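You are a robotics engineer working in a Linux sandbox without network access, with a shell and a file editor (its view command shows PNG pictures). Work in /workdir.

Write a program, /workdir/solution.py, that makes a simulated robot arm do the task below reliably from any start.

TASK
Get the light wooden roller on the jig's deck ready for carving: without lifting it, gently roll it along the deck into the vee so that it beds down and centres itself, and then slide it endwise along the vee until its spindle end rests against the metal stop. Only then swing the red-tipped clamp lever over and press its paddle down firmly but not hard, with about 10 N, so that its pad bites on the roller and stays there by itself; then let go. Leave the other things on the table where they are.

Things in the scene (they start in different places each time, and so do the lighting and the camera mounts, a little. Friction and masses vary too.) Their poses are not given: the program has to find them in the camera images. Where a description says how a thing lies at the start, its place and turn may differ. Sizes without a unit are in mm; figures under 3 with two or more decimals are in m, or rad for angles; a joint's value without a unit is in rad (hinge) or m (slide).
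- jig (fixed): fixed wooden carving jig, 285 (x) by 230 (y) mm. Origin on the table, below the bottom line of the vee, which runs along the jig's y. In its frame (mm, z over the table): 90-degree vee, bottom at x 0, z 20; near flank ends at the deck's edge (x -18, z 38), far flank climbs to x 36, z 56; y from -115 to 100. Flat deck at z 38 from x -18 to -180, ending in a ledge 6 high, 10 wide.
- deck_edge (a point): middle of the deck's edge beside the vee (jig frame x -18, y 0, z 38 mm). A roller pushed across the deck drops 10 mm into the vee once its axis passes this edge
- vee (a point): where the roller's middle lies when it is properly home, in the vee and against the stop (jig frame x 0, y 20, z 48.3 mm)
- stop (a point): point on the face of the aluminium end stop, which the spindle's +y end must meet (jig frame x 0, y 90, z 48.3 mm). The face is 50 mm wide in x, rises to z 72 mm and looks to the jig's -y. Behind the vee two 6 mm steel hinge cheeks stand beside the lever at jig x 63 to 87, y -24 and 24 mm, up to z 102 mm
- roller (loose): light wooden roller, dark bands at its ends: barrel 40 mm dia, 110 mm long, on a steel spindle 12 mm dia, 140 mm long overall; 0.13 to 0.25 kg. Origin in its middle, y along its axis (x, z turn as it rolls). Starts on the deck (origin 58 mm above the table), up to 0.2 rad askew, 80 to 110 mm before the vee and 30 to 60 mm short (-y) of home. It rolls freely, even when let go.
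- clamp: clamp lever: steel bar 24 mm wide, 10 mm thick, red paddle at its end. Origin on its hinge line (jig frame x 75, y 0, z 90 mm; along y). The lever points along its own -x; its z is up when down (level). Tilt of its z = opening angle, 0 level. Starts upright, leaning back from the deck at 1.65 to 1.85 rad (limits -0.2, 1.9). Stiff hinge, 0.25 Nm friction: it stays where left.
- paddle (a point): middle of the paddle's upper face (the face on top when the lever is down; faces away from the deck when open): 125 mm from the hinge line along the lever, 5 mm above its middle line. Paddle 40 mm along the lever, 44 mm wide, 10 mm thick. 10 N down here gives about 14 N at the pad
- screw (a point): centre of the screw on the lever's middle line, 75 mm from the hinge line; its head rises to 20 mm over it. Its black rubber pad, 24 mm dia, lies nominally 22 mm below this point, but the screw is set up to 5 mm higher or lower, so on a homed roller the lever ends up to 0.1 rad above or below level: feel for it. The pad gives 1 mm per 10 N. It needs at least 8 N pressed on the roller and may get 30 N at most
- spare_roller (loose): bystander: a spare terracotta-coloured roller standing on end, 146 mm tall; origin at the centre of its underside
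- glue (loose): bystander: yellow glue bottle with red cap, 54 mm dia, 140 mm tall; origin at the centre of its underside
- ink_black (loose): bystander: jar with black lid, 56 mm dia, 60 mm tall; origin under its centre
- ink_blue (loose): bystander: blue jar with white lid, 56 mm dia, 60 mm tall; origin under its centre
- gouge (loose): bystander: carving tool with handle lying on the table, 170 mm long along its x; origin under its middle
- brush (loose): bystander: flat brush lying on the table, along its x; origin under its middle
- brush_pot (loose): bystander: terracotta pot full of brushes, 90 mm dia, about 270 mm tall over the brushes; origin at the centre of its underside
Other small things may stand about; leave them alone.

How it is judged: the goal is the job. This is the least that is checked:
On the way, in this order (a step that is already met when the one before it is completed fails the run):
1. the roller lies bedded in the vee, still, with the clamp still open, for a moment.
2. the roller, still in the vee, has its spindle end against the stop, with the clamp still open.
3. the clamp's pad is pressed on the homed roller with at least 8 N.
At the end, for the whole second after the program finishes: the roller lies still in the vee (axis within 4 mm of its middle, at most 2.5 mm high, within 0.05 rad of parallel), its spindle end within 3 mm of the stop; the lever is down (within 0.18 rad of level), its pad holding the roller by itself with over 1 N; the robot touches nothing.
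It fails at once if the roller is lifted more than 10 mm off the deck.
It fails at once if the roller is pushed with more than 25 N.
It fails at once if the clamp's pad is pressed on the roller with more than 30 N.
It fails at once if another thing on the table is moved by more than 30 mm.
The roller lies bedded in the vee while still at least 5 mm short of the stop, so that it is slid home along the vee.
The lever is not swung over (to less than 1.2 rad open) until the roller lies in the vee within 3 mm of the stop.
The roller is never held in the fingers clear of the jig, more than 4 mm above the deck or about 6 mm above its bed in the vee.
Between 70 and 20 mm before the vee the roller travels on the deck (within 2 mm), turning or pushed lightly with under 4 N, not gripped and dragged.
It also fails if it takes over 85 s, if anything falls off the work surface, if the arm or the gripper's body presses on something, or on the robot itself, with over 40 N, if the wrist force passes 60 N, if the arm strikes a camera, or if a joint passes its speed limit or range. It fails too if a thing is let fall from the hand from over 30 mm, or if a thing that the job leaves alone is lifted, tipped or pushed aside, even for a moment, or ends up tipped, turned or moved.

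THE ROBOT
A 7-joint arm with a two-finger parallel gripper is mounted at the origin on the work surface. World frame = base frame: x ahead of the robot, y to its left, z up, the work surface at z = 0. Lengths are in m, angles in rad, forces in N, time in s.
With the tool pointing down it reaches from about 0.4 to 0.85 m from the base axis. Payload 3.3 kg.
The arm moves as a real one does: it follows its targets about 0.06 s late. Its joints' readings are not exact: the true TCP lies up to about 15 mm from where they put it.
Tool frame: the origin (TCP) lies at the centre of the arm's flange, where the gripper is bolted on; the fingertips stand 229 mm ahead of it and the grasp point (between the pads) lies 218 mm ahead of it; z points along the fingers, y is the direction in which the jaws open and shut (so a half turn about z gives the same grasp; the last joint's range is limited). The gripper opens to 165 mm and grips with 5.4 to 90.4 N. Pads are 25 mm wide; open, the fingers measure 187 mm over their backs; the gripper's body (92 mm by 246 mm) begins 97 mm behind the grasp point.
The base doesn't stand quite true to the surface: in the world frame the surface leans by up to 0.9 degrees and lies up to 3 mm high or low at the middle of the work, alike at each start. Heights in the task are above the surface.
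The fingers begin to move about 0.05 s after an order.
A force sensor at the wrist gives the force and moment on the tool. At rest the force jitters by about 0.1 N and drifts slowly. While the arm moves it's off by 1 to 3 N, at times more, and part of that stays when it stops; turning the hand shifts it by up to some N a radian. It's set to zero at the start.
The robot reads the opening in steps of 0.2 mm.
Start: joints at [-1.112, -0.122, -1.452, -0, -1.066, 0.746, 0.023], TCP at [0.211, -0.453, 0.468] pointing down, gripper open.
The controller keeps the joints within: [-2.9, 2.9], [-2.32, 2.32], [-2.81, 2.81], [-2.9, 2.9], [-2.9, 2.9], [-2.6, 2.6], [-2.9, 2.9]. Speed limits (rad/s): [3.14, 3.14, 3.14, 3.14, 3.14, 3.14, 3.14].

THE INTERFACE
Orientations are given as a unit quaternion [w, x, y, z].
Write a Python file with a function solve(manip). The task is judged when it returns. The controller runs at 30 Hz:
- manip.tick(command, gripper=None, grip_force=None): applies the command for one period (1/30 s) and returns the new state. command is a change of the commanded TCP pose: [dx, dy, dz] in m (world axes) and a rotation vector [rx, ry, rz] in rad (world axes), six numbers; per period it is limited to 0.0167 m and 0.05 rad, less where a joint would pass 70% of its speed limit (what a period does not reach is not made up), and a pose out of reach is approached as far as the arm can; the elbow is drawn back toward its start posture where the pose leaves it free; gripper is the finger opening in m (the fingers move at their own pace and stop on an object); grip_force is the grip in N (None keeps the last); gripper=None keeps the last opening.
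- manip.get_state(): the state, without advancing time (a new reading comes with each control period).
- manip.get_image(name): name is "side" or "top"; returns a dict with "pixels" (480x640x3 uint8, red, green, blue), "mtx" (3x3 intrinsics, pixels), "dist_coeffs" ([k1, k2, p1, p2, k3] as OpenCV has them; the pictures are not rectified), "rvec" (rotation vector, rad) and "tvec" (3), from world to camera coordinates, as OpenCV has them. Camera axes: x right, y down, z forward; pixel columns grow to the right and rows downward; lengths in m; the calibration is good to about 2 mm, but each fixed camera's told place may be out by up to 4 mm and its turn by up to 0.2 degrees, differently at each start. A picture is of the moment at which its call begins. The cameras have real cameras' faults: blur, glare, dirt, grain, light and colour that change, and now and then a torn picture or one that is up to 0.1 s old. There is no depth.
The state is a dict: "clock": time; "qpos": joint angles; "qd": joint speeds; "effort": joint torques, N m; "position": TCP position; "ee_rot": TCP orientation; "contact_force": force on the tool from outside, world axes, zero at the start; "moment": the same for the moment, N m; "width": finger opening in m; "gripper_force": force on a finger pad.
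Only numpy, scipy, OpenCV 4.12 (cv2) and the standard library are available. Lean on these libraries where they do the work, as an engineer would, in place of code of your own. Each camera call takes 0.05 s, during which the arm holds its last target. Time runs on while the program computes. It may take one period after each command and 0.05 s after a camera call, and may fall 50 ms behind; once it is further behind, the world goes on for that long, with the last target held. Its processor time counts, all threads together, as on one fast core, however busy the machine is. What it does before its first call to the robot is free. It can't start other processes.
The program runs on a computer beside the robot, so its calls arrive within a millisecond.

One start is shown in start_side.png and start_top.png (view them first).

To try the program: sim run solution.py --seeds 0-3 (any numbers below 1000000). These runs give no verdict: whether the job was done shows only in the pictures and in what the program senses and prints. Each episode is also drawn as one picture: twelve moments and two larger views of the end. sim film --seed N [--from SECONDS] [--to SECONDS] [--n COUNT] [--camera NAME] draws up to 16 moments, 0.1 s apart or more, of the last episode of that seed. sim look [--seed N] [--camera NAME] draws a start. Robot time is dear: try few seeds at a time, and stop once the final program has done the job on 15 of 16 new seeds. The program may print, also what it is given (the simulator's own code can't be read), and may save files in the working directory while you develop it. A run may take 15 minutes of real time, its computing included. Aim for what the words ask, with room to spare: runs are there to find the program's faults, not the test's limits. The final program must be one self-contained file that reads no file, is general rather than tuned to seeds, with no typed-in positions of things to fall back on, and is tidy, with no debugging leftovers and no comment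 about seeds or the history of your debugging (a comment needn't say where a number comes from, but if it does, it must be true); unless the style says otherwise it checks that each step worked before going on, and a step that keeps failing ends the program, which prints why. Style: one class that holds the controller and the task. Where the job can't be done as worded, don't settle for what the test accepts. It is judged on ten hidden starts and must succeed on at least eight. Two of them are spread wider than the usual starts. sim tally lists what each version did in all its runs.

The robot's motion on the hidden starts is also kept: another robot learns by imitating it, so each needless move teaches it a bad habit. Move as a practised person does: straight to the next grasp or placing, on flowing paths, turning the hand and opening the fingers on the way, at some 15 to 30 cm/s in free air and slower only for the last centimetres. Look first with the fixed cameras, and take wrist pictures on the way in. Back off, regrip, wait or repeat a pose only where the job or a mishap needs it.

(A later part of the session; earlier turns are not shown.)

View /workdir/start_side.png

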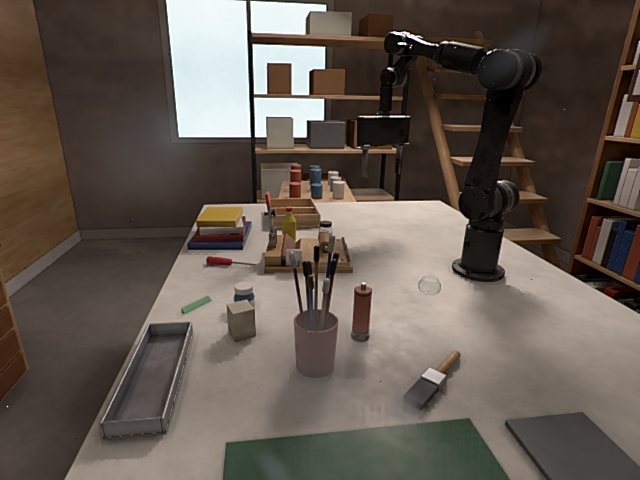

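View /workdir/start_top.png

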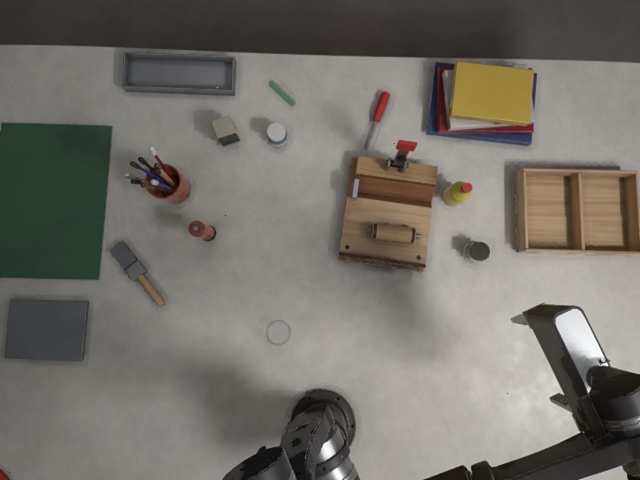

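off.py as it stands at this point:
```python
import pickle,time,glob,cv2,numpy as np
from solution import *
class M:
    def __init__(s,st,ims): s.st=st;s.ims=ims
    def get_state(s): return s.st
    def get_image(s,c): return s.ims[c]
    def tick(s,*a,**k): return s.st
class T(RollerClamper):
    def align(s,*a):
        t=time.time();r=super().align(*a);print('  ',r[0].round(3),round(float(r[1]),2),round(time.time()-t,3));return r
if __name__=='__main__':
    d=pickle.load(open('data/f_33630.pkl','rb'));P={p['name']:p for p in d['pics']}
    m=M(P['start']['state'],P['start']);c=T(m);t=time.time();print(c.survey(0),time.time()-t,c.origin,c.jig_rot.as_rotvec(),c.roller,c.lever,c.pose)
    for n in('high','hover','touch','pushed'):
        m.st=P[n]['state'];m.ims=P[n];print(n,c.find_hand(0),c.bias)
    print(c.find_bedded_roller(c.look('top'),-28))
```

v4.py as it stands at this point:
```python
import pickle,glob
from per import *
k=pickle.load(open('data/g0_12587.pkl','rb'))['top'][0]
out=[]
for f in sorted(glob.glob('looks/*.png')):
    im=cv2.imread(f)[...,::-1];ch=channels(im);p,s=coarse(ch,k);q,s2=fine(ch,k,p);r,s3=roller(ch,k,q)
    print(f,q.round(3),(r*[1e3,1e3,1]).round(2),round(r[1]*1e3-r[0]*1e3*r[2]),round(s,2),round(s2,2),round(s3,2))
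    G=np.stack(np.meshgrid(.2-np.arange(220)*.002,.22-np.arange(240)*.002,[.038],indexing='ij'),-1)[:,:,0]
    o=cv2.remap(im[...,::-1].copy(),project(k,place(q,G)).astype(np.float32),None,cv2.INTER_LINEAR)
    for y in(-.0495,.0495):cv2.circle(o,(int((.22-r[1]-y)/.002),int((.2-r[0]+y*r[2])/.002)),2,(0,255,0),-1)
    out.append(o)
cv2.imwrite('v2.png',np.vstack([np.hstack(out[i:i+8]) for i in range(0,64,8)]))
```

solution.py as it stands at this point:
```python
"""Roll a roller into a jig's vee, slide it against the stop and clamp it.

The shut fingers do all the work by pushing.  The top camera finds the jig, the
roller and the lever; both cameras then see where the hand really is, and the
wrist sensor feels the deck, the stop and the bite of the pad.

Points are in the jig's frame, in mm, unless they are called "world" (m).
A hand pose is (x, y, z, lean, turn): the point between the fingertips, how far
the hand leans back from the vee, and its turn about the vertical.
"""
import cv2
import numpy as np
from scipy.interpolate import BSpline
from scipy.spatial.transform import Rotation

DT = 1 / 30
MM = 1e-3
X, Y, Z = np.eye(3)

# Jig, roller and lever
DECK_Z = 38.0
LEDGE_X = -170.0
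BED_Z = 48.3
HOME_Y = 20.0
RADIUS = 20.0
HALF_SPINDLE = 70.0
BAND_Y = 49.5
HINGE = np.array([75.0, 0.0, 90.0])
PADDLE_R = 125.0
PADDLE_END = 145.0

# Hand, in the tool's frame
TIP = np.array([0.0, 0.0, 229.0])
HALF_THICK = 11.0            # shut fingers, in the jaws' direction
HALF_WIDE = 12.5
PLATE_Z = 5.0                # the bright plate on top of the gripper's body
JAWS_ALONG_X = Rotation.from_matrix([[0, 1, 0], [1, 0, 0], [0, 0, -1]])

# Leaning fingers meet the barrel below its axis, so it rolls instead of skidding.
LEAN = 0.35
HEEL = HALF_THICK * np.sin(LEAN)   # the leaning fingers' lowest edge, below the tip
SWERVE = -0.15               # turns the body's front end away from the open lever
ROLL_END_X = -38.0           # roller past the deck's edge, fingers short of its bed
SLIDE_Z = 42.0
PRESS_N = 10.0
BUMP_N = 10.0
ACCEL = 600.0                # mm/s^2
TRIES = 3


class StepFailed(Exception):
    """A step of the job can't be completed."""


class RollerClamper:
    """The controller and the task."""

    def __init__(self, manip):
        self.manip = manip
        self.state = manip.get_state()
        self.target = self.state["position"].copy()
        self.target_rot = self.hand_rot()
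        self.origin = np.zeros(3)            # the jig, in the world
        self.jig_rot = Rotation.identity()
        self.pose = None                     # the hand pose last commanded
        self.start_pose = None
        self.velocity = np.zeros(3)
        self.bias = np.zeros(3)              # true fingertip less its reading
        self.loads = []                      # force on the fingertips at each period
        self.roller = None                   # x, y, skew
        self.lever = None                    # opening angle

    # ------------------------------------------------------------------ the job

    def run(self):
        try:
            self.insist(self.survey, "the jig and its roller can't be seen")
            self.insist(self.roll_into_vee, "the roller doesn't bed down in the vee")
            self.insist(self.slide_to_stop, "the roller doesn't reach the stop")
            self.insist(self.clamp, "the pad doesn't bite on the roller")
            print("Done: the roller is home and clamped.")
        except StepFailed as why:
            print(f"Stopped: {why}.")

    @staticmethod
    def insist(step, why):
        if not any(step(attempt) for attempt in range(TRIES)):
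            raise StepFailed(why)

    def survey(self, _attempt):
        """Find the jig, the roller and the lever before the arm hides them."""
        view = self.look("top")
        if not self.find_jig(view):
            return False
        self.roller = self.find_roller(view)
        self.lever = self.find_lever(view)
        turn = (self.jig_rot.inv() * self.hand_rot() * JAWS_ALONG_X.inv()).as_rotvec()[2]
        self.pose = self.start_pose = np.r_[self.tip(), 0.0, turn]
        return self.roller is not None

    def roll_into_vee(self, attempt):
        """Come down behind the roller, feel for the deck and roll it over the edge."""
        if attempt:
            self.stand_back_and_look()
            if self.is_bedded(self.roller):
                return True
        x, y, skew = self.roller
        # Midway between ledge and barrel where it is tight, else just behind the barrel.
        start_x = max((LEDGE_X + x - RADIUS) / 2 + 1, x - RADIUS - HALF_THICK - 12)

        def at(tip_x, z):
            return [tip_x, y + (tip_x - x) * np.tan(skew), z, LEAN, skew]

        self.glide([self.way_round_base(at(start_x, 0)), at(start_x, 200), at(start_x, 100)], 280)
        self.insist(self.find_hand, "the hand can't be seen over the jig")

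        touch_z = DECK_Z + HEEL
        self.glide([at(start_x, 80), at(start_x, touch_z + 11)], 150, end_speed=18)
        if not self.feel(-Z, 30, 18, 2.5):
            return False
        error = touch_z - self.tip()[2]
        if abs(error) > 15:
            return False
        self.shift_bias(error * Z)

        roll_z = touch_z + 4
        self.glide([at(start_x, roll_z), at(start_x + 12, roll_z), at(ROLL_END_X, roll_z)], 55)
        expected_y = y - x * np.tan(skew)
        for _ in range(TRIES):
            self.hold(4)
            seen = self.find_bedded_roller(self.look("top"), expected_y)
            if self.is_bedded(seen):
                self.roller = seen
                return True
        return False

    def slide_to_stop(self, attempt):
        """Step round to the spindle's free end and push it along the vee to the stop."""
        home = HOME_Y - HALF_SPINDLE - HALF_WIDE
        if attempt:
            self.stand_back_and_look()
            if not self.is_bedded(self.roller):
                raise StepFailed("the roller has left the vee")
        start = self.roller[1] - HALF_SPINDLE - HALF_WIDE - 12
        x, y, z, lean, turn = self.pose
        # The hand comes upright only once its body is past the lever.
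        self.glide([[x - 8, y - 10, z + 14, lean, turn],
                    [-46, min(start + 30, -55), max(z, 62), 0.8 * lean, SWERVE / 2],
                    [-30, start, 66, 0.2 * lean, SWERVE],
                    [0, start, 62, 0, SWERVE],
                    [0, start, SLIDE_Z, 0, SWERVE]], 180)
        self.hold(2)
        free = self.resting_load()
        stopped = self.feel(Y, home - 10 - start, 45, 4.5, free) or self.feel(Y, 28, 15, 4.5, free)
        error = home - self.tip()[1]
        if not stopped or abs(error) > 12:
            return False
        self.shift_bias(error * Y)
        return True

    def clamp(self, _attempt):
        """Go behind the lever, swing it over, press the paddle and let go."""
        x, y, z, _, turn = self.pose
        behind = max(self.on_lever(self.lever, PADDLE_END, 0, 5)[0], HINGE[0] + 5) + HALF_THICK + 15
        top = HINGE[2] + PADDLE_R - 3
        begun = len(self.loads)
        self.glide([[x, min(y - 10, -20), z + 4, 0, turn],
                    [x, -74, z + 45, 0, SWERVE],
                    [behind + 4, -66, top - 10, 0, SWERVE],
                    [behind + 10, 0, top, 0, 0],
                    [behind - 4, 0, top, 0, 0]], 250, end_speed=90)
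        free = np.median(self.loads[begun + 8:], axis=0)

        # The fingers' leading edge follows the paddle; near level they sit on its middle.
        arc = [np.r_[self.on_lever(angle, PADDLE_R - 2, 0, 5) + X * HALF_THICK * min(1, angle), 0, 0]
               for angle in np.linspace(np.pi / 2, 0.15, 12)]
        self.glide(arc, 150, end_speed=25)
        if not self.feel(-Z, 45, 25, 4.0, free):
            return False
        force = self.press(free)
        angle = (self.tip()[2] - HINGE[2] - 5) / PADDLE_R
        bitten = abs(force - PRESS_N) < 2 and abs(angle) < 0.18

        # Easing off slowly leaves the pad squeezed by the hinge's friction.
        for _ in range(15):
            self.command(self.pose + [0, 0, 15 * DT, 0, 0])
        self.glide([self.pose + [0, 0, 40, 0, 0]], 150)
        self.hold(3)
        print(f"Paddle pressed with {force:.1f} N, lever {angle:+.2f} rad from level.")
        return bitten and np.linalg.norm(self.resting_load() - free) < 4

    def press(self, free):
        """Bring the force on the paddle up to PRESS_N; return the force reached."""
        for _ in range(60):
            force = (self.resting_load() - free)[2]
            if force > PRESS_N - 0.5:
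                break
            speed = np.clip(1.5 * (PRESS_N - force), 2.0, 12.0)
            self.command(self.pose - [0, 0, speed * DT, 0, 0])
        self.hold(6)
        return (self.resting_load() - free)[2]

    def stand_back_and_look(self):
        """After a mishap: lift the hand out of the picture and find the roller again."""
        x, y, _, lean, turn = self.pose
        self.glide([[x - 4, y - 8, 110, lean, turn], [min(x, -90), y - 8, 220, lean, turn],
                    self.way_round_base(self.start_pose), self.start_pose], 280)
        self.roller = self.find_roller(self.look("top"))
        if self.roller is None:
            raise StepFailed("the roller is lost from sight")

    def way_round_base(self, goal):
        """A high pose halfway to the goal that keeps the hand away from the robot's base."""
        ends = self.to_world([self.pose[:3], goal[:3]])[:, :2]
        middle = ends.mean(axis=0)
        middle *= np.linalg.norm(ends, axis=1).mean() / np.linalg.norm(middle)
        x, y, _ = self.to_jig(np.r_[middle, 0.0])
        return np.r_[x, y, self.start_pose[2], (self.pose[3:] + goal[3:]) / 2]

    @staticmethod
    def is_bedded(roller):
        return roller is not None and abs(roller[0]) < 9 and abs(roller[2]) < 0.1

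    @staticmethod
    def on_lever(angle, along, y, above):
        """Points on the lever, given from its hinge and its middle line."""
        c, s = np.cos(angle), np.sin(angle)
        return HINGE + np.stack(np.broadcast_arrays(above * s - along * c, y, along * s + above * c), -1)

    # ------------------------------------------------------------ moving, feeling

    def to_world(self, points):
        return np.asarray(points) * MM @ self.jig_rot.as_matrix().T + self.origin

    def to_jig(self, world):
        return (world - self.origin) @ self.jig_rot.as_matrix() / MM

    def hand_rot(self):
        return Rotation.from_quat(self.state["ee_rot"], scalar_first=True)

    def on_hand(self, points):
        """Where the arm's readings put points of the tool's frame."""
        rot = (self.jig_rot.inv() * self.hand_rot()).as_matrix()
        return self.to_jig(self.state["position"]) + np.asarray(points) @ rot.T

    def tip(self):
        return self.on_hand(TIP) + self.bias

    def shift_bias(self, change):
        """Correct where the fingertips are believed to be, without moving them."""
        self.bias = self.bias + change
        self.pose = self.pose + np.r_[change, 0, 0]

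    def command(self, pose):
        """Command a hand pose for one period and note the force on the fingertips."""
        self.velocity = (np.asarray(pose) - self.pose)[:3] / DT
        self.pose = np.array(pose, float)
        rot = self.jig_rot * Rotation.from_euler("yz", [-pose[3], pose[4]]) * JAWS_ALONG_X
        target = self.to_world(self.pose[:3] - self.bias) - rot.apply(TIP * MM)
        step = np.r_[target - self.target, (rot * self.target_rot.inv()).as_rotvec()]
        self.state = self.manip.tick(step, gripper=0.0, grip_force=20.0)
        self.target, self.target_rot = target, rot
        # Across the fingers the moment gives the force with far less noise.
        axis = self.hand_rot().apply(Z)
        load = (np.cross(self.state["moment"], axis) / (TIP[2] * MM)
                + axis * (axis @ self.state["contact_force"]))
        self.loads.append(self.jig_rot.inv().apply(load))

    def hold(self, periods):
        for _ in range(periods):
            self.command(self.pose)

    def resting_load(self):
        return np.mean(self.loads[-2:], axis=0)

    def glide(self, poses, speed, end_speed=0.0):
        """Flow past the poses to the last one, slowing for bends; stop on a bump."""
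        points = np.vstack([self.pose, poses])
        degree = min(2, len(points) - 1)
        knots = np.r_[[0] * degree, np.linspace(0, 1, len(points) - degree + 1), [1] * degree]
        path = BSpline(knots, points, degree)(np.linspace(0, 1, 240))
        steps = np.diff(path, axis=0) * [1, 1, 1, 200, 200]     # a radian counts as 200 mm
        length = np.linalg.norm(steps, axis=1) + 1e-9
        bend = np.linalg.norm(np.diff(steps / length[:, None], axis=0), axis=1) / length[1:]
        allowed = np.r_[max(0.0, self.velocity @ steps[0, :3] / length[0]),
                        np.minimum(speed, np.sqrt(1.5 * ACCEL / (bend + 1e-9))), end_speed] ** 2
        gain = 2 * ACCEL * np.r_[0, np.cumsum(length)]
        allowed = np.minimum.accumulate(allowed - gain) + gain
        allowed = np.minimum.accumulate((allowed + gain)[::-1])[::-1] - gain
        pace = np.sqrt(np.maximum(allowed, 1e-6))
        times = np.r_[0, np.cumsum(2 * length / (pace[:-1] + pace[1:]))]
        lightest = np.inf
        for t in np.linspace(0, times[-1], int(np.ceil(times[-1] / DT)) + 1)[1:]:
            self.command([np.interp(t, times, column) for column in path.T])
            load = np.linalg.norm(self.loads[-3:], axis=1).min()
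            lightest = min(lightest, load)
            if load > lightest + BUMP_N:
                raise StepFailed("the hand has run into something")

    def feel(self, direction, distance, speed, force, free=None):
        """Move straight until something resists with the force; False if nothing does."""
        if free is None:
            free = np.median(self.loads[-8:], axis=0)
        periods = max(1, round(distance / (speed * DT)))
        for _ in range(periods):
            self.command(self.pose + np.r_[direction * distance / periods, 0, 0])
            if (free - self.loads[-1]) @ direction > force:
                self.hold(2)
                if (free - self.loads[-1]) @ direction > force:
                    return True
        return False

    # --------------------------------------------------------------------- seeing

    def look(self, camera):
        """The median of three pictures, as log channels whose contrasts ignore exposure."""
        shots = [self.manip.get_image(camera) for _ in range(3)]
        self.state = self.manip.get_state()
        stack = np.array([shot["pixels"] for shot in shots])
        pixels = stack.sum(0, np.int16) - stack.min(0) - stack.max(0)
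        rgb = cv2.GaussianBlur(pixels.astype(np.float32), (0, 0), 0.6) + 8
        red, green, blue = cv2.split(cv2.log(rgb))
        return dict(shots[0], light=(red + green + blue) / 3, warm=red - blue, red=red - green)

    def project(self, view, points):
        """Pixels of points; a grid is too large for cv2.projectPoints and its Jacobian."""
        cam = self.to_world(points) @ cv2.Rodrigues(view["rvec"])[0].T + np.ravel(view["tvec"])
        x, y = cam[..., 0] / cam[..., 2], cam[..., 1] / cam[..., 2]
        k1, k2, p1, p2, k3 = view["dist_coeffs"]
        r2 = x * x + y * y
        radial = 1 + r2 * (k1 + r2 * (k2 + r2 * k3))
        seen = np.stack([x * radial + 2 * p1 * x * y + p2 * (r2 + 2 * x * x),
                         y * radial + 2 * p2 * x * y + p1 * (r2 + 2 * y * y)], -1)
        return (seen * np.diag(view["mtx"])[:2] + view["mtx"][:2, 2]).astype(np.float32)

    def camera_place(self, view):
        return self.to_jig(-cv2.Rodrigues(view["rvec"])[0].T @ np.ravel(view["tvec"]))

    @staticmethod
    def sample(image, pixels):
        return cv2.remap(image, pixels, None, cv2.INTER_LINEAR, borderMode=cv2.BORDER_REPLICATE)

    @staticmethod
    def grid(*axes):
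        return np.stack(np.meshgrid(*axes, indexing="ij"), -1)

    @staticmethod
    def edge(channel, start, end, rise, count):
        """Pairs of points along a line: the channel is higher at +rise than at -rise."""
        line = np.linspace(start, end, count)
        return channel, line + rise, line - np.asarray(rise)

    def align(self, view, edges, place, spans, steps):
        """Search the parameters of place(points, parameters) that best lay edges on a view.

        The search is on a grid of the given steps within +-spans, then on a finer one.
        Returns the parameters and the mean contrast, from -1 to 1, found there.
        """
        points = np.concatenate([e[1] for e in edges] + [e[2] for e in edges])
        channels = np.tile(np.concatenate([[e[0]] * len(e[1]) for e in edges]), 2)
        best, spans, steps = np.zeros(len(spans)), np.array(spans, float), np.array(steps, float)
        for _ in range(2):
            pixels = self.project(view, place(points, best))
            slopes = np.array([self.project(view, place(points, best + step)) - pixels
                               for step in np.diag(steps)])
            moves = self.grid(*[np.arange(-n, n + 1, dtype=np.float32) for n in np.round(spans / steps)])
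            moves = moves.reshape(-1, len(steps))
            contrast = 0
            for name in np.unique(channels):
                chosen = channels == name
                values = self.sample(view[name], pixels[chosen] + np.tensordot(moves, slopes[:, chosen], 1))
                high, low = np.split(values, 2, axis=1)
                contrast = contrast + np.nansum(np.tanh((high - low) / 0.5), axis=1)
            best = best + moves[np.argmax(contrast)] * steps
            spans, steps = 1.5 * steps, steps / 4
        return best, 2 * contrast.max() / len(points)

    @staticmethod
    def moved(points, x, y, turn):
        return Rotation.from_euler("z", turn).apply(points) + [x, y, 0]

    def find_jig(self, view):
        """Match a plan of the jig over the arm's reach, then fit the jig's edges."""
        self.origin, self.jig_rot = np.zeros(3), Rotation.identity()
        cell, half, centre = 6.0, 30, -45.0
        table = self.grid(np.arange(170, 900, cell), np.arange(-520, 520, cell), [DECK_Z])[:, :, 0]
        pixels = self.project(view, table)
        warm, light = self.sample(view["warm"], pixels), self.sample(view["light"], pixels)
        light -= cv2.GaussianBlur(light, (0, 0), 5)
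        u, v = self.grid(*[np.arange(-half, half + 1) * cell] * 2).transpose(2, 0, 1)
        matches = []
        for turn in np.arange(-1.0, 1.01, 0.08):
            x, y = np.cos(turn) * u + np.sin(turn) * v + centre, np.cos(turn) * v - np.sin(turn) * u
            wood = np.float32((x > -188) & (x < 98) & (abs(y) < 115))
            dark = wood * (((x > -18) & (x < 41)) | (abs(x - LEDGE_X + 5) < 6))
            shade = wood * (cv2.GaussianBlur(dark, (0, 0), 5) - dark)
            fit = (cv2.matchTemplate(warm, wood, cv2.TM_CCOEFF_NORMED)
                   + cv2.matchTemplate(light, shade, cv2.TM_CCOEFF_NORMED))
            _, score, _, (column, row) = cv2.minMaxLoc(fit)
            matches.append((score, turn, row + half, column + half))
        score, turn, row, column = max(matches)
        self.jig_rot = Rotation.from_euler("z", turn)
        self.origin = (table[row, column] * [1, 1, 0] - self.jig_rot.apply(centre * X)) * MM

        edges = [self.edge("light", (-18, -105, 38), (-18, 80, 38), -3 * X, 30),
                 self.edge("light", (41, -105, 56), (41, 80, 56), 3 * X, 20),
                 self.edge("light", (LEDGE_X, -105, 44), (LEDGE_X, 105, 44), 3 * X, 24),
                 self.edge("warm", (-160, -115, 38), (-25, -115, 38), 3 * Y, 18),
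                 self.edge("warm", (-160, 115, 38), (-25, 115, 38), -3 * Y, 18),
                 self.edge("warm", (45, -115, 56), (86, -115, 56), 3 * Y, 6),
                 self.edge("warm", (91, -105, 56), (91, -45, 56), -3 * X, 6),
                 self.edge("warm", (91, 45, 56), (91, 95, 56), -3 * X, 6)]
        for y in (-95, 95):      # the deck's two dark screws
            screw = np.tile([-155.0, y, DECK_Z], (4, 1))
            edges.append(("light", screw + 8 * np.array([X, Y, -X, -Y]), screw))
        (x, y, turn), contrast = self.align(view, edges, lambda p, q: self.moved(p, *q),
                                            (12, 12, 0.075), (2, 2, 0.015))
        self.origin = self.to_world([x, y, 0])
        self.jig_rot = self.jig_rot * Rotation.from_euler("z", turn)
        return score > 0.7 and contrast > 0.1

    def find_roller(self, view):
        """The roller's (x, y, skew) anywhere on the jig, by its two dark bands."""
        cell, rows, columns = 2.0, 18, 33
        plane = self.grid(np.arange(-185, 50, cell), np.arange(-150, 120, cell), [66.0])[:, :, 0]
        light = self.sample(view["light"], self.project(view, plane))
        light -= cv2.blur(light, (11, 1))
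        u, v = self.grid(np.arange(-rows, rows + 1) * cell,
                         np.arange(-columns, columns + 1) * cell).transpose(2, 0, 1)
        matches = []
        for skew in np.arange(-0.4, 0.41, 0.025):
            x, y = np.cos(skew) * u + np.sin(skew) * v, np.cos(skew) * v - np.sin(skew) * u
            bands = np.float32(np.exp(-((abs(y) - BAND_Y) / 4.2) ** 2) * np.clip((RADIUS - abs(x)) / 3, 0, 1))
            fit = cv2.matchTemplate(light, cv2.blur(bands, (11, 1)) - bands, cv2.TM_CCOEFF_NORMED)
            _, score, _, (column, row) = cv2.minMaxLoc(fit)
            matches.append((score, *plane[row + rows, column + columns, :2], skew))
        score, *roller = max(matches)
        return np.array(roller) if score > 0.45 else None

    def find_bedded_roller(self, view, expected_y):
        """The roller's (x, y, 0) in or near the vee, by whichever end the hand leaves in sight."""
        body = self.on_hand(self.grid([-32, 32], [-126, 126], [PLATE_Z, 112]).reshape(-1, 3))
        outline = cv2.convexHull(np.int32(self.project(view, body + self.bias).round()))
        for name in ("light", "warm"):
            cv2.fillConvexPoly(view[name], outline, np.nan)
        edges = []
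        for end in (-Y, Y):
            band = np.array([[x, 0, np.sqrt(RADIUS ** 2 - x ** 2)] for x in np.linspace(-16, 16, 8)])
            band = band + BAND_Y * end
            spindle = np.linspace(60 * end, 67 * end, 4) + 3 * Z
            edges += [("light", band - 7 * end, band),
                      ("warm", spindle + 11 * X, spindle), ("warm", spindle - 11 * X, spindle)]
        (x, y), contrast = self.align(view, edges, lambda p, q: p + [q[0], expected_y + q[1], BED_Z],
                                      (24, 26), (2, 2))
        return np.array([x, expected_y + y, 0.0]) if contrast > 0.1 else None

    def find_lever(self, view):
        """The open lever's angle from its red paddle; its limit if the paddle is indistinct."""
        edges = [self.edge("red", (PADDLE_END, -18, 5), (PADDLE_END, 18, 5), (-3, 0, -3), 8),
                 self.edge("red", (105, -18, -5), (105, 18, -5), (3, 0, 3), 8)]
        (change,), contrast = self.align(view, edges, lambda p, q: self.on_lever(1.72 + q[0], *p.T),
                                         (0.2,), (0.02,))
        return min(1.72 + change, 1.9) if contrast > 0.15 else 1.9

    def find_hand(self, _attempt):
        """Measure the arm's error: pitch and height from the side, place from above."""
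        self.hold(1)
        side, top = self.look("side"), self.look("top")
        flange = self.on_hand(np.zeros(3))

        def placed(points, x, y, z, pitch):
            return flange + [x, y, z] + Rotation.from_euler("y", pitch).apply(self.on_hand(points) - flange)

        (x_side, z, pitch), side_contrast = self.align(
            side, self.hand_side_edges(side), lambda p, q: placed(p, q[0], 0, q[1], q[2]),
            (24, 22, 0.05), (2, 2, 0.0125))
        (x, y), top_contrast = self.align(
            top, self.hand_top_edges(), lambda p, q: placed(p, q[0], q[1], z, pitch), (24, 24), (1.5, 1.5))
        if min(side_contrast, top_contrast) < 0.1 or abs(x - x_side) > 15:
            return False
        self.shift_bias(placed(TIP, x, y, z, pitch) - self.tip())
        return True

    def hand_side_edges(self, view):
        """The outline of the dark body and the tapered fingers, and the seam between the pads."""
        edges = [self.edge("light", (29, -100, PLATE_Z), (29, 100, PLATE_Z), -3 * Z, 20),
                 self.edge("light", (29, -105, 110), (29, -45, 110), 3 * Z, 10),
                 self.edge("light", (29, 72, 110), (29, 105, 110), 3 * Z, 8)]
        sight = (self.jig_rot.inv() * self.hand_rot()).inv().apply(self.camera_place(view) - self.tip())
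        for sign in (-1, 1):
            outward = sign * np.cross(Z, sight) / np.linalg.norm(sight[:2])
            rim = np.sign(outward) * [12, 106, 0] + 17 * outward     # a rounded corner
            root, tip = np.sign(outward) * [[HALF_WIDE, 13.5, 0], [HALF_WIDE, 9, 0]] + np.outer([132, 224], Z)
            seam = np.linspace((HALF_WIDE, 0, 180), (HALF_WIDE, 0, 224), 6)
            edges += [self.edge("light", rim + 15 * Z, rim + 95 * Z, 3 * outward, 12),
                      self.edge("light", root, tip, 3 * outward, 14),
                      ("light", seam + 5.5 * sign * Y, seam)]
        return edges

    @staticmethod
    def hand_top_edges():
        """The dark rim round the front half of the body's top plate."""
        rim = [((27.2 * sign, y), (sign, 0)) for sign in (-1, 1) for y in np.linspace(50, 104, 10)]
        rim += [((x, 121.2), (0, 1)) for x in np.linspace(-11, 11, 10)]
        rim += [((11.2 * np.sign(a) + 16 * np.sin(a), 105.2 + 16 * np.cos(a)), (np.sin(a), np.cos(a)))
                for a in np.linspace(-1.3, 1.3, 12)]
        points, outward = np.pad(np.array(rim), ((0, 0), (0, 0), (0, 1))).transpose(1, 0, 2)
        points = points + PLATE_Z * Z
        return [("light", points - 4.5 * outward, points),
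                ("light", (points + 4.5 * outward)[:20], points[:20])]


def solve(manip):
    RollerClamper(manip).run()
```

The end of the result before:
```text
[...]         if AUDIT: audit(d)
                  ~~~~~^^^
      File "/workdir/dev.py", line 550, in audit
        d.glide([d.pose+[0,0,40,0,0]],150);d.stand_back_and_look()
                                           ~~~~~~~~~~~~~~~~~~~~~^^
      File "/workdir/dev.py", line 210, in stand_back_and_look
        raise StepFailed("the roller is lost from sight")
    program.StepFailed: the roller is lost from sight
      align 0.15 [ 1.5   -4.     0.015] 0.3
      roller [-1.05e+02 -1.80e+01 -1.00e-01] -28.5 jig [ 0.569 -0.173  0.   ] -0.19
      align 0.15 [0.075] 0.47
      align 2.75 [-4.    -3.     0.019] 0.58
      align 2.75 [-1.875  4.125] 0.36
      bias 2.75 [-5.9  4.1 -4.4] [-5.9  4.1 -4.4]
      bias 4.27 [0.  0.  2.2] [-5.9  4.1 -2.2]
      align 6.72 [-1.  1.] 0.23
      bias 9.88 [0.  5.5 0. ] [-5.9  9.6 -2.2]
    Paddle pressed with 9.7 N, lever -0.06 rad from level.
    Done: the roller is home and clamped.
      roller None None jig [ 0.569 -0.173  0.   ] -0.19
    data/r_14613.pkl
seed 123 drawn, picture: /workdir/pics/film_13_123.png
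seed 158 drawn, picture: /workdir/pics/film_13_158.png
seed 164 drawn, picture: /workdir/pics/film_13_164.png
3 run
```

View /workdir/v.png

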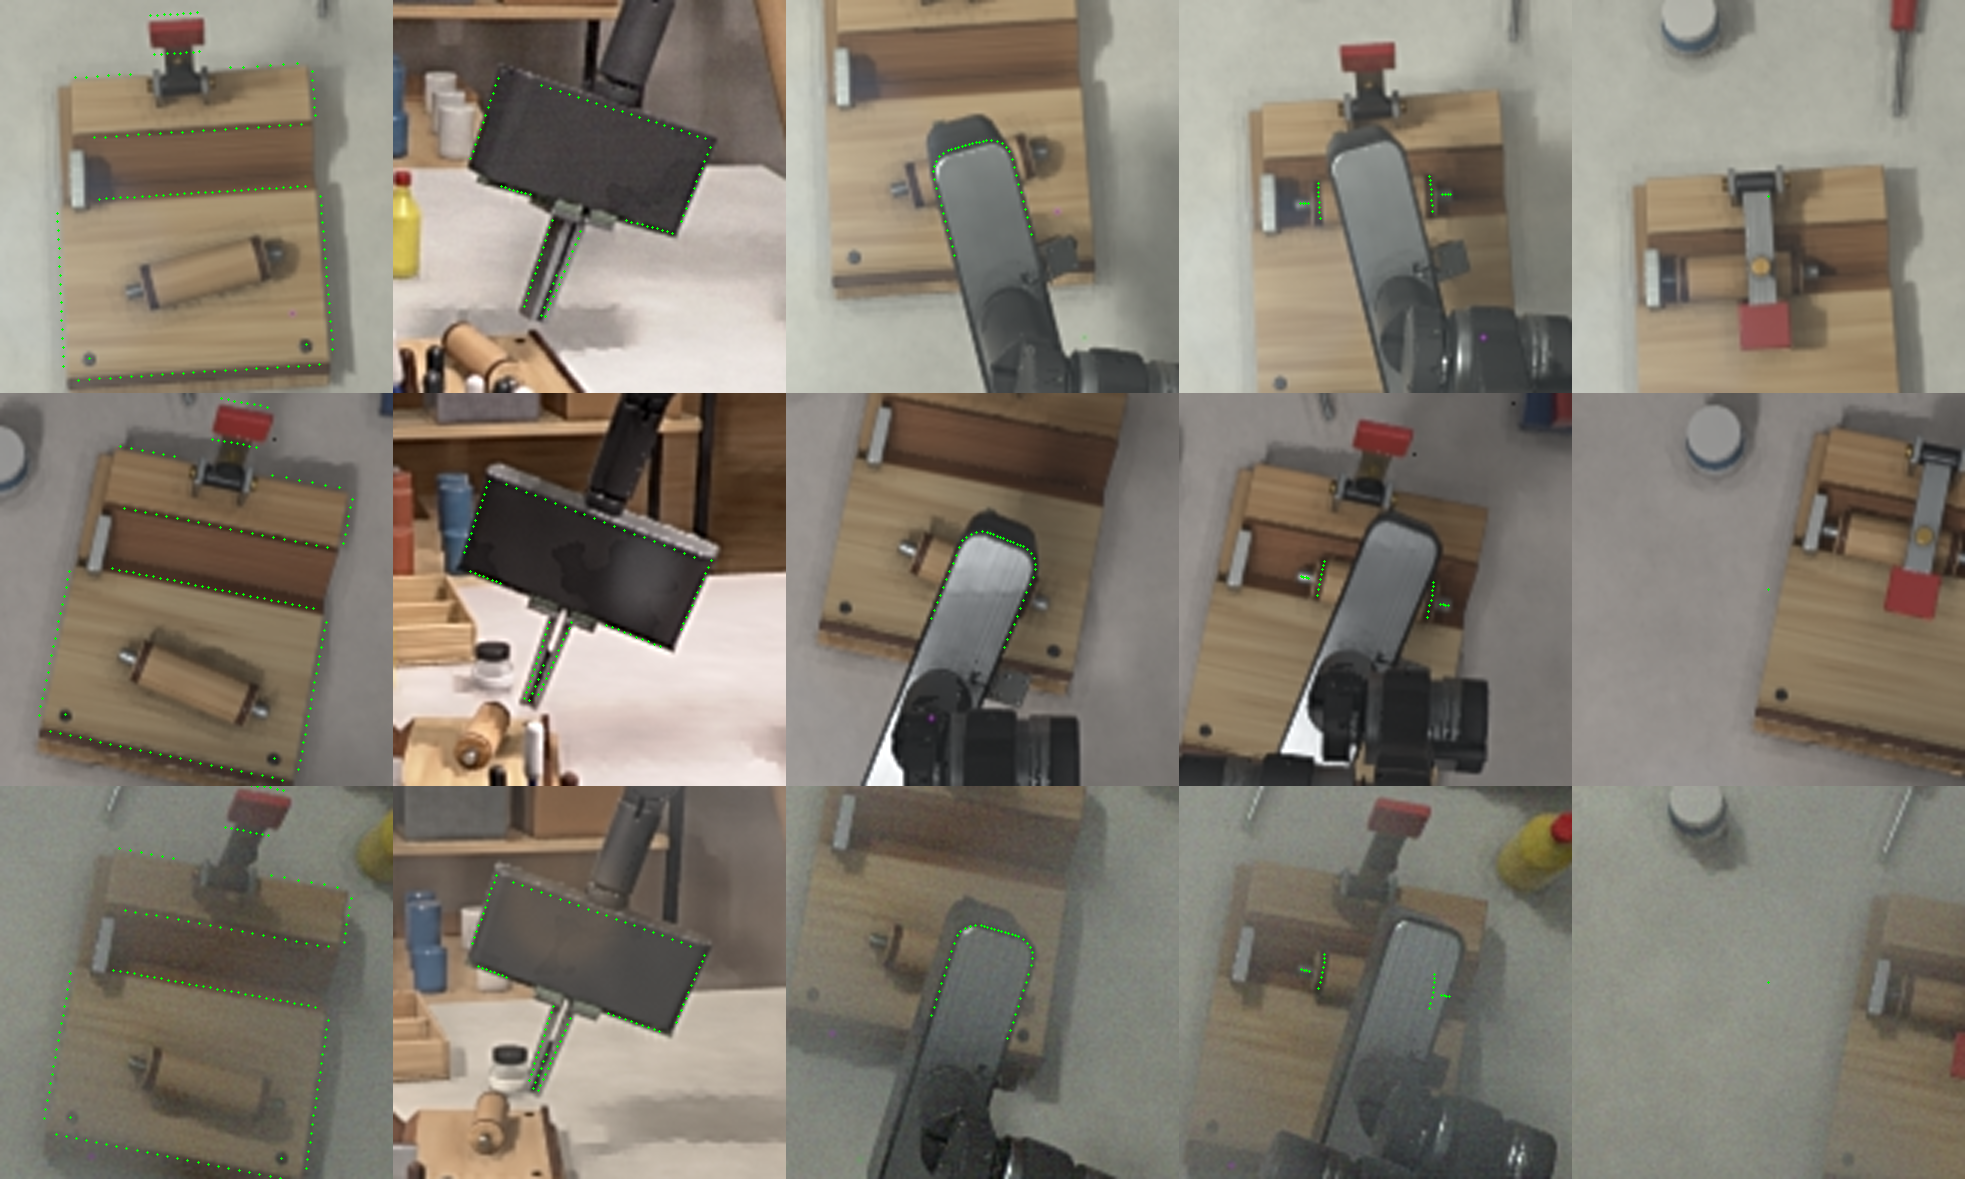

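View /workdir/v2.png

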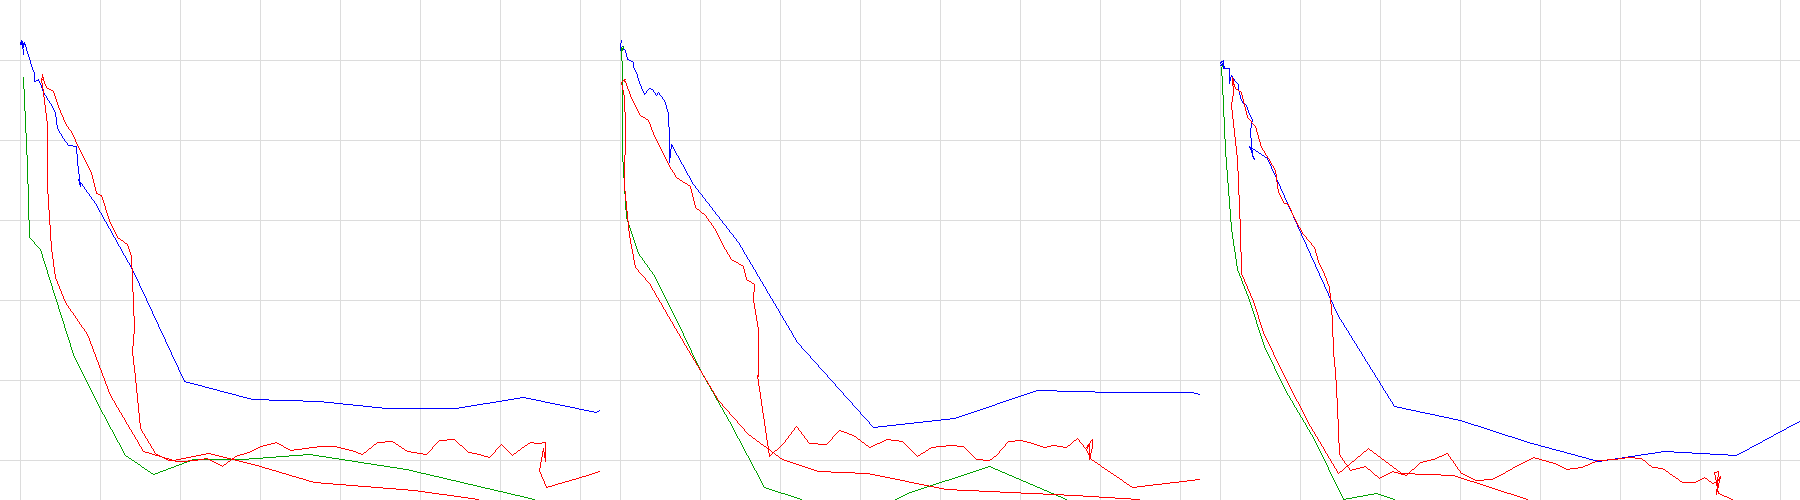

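```bash
cd /workdir; python3 - <<'E'
s=open('solution.py').read()
def rep(a,b):
    global s
    assert a in s,a
    s=s.replace(a,b)
rep('''        self.roller = self.find_roller(self.look("top"))
        if self.roller is None:
''','''        view = self.look("top")
        self.roller = self.find_bedded_roller(view, HOME_Y - 40, 46)
        if not self.is_bedded(self.roller):
            self.roller = self.find_roller(view)
        if self.roller is None:
''')
rep("def find_bedded_roller(self, view, expected_y):","def find_bedded_roller(self, view, expected_y, span=20):")
rep("(24, 26), (2, 2))","(20, span), (2, 2))")
rep("np.arange(-185, 50, cell)","np.arange(-185, 20, cell)")
rep("anywhere on the jig, by","on the deck, by")
open('solution.py','w').write(s)
E
cat > off3.py <<'E'
from off import *
g=pickle.load(open('data/g0_12587.pkl','rb'))
class U(RollerClamper):
    def align(s,*a):
        r=super().align(*a);s.last=r;return r
out=[]
for f in sorted(glob.glob('looks/*.png')):
    m=M(g['state'],dict(top=dict(g['top'][0],pixels=cv2.imread(f)[...,::-1])));c=U(m);ok=c.survey(0);lv=c.last
    c.find_bedded_roller(c.look('top'),-20,46);w=c.last;c.find_bedded_roller(c.look('top'),c.roller[1]);
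    out.append((ok,c.lever,lv[1],w[1],w[0][0],c.last[1],c.last[0][0]))
o=np.array(out,float);np.set_printoptions(suppress=True,linewidth=150);print(o[:,0].all(),'lever',np.sort(o[:,1]).round(2),o[:,2].min());print(o[np.argsort(-o[:,3])][:12,3:].round(2));print(np.sort(o[:,5]).round(2))
for f in sorted(glob.glob('data/r_*.pkl')):
    d=pickle.load(open(f,'rb'));V=d['views'][4:5]
    if not V: continue
    c=U(M(V[0]['state'],dict(top=V[0]['view'])));c.origin=d['origin'];c.jig_rot=Rotation.from_rotvec(d['rot']);print(c.find_bedded_roller(c.look('top'),-20,46),c.last[1])
E
python3 off3.py
```

```text
True lever [1.59 1.6  1.61 1.61 1.61 1.62 1.62 1.62 1.62 1.64 1.64 1.64 1.64 1.64 1.64 1.65 1.65 1.66 1.66 1.66 1.66 1.66 1.66 1.66 1.66 1.66 1.66 1.67 1.67
 1.67 1.68 1.68 1.68 1.68 1.68 1.69 1.69 1.7  1.7  1.7  1.71 1.71 1.72 1.72 1.72 1.72 1.72 1.72 1.72 1.73 1.73 1.74 1.74 1.74 1.74 1.74 1.75 1.76
 1.76 1.76 1.76 1.77 1.78 1.78 1.78 1.78 1.79 1.8  1.81 1.82] 0.3063904047012329
[[  0.3  -22.5    0.08  -6.  ]
 [  0.29 -23.     0.09  -6.5 ]
 [  0.21  21.5    0.11  -2.  ]
 [  0.21 -23.     0.07  18.5 ]
 [  0.21  19.5    0.08  -3.5 ]
 [  0.2  -22.5    0.05  -1.5 ]
 [  0.19  -2.     0.19  -2.  ]
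 [  0.19  20.     0.15  -7.5 ]
 [  0.18 -22.5    0.04  -6.  ]
 [  0.18  20.5    0.09  -2.  ]
 [  0.18   7.     0.08  -3.5 ]
 [  0.17  23.     0.09  -7.5 ]]
[0.02 0.03 0.03 0.03 0.04 0.04 0.04 0.04 0.04 0.04 0.04 0.04 0.05 0.05 0.05 0.05 0.05 0.05 0.05 0.05 0.06 0.06 0.06 0.06 0.06 0.06 0.06 0.06 0.06
 0.07 0.07 0.07 0.07 0.07 0.07 0.07 0.07 0.07 0.08 0.08 0.08 0.08 0.08 0.08 0.08 0.08 0.08 0.08 0.08 0.08 0.09 0.09 0.09 0.09 0.09 0.09 0.1  0.1
 0.1  0.11 0.11 0.11 0.11 0.11 0.11 0.12 0.12 0.15 0.17 0.19]
[-1.5 17.5  0. ] 0.18165153
[-1.  19.5  0. ] 0.37931457
[-3. 19.  0.] 0.67957616
```

```bash
cd /workdir; python3 - <<'E'
s=open('solution.py').read()
def rep(a,b):
    global s
    assert a in s,a
    s=s.replace(a,b)
rep('''        self.roller = self.find_bedded_roller(view, HOME_Y - 40, 46)
        if not self.is_bedded(self.roller):
            self.roller = self.find_roller(view)
''','''        self.roller = self.find_roller(view)
        if self.roller is None or self.roller[0] > -30:
            self.roller = self.find_bedded_roller(view, HOME_Y - 40, 46)
''')
rep("if score > 0.45","if score > 0.5");rep("0.0]) if contrast > 0.1 ","0.0]) if contrast > 0.12 ")
open('solution.py','w').write(s)
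E
cat > clr.py <<'E'
import glob,sys
from off import *
def box(P,lo,hi): return np.linalg.norm(np.maximum(0,np.maximum(lo-P,P-hi)),axis=-1).min()
for f in sys.argv[1:]:
    d=pickle.load(open(f,'rb'));L=d['log'];V=d['views'];c=RollerClamper(M(V[0]['state'],dict(top=V[0]['view'])));c.origin=d['origin'];c.jig_rot=Rotation.from_rotvec(d['rot']);c.state=V[0]['state'];lev=c.find_lever(c.look('top'))
    T=np.array([l['tip'] for l in L]);F=np.array([l['load'] for l in L]);t=np.array([l['clock'] for l in L]);po=np.array([l['pose'] for l in L])
    i0=np.argmax(T[:,0]);i=i0+3+np.argmax(F[i0+3:,0]-np.median(F[i0-20:i0,0])>1.5)
    pts=np.concatenate([c.on_lever(lev,*c.grid(a,y,h).reshape(-1,3).T) for a,y,h in[(np.linspace(105,145,9),np.linspace(-22,22,9),[-5,5]),(np.linspace(0,105,22),[-12,0,12],[-5,5]),([63,75,87],[-12,0,12],[-27,20])]])
    b=[];fg=[]
    for k in range(20,i0):
        R=Rotation.from_euler('yz',[-po[k,3],po[k,4]])*JAWS_ALONG_X;P=R.inv().apply(pts-T[k])+TIP
        b.append(box(P,np.array([-63,-123,0]),np.array([29,123,121])));fg.append(box(P,np.array([-12.5,-13,121]),np.array([12.5,13,229])))
    print(f,'lever',round(lev,2),'max x',T[i0,0].round(),'contact x',T[i-1:i+1,0].round(),'pred',round(c.on_lever(lev,145,0,5)[0]+11),'body clr',round(min(b)),t[20+np.argmin(b)].round(1),'finger clr',round(min(fg)))
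E
python3 clr.py data/r_*.pkl
```

```text
data/r_12587.pkl lever 1.74 max x 138.0 contact x [116. 112.] pred 115 body clr 24 9.8 finger clr 21
data/r_14613.pkl lever 1.8 max x 144.0 contact x [124. 120.] pred 123 body clr 25 10.0 finger clr 18
data/r_16144.pkl lever 1.66 max x 125.0 contact x [105. 101.] pred 105 body clr 17 6.5 finger clr 18
data/r_2101.pkl lever 1.77 max x 141.0 contact x [124. 120.] pred 120 body clr 25 9.3 finger clr 18
data/r_26617.pkl lever 1.65 max x 123.0 contact x [103. 100.] pred 102 body clr 17 6.8 finger clr 19
data/r_44672.pkl lever 1.74 max x 137.0 contact x [121. 117.] pred 116 body clr 25 10.8 finger clr 19
```

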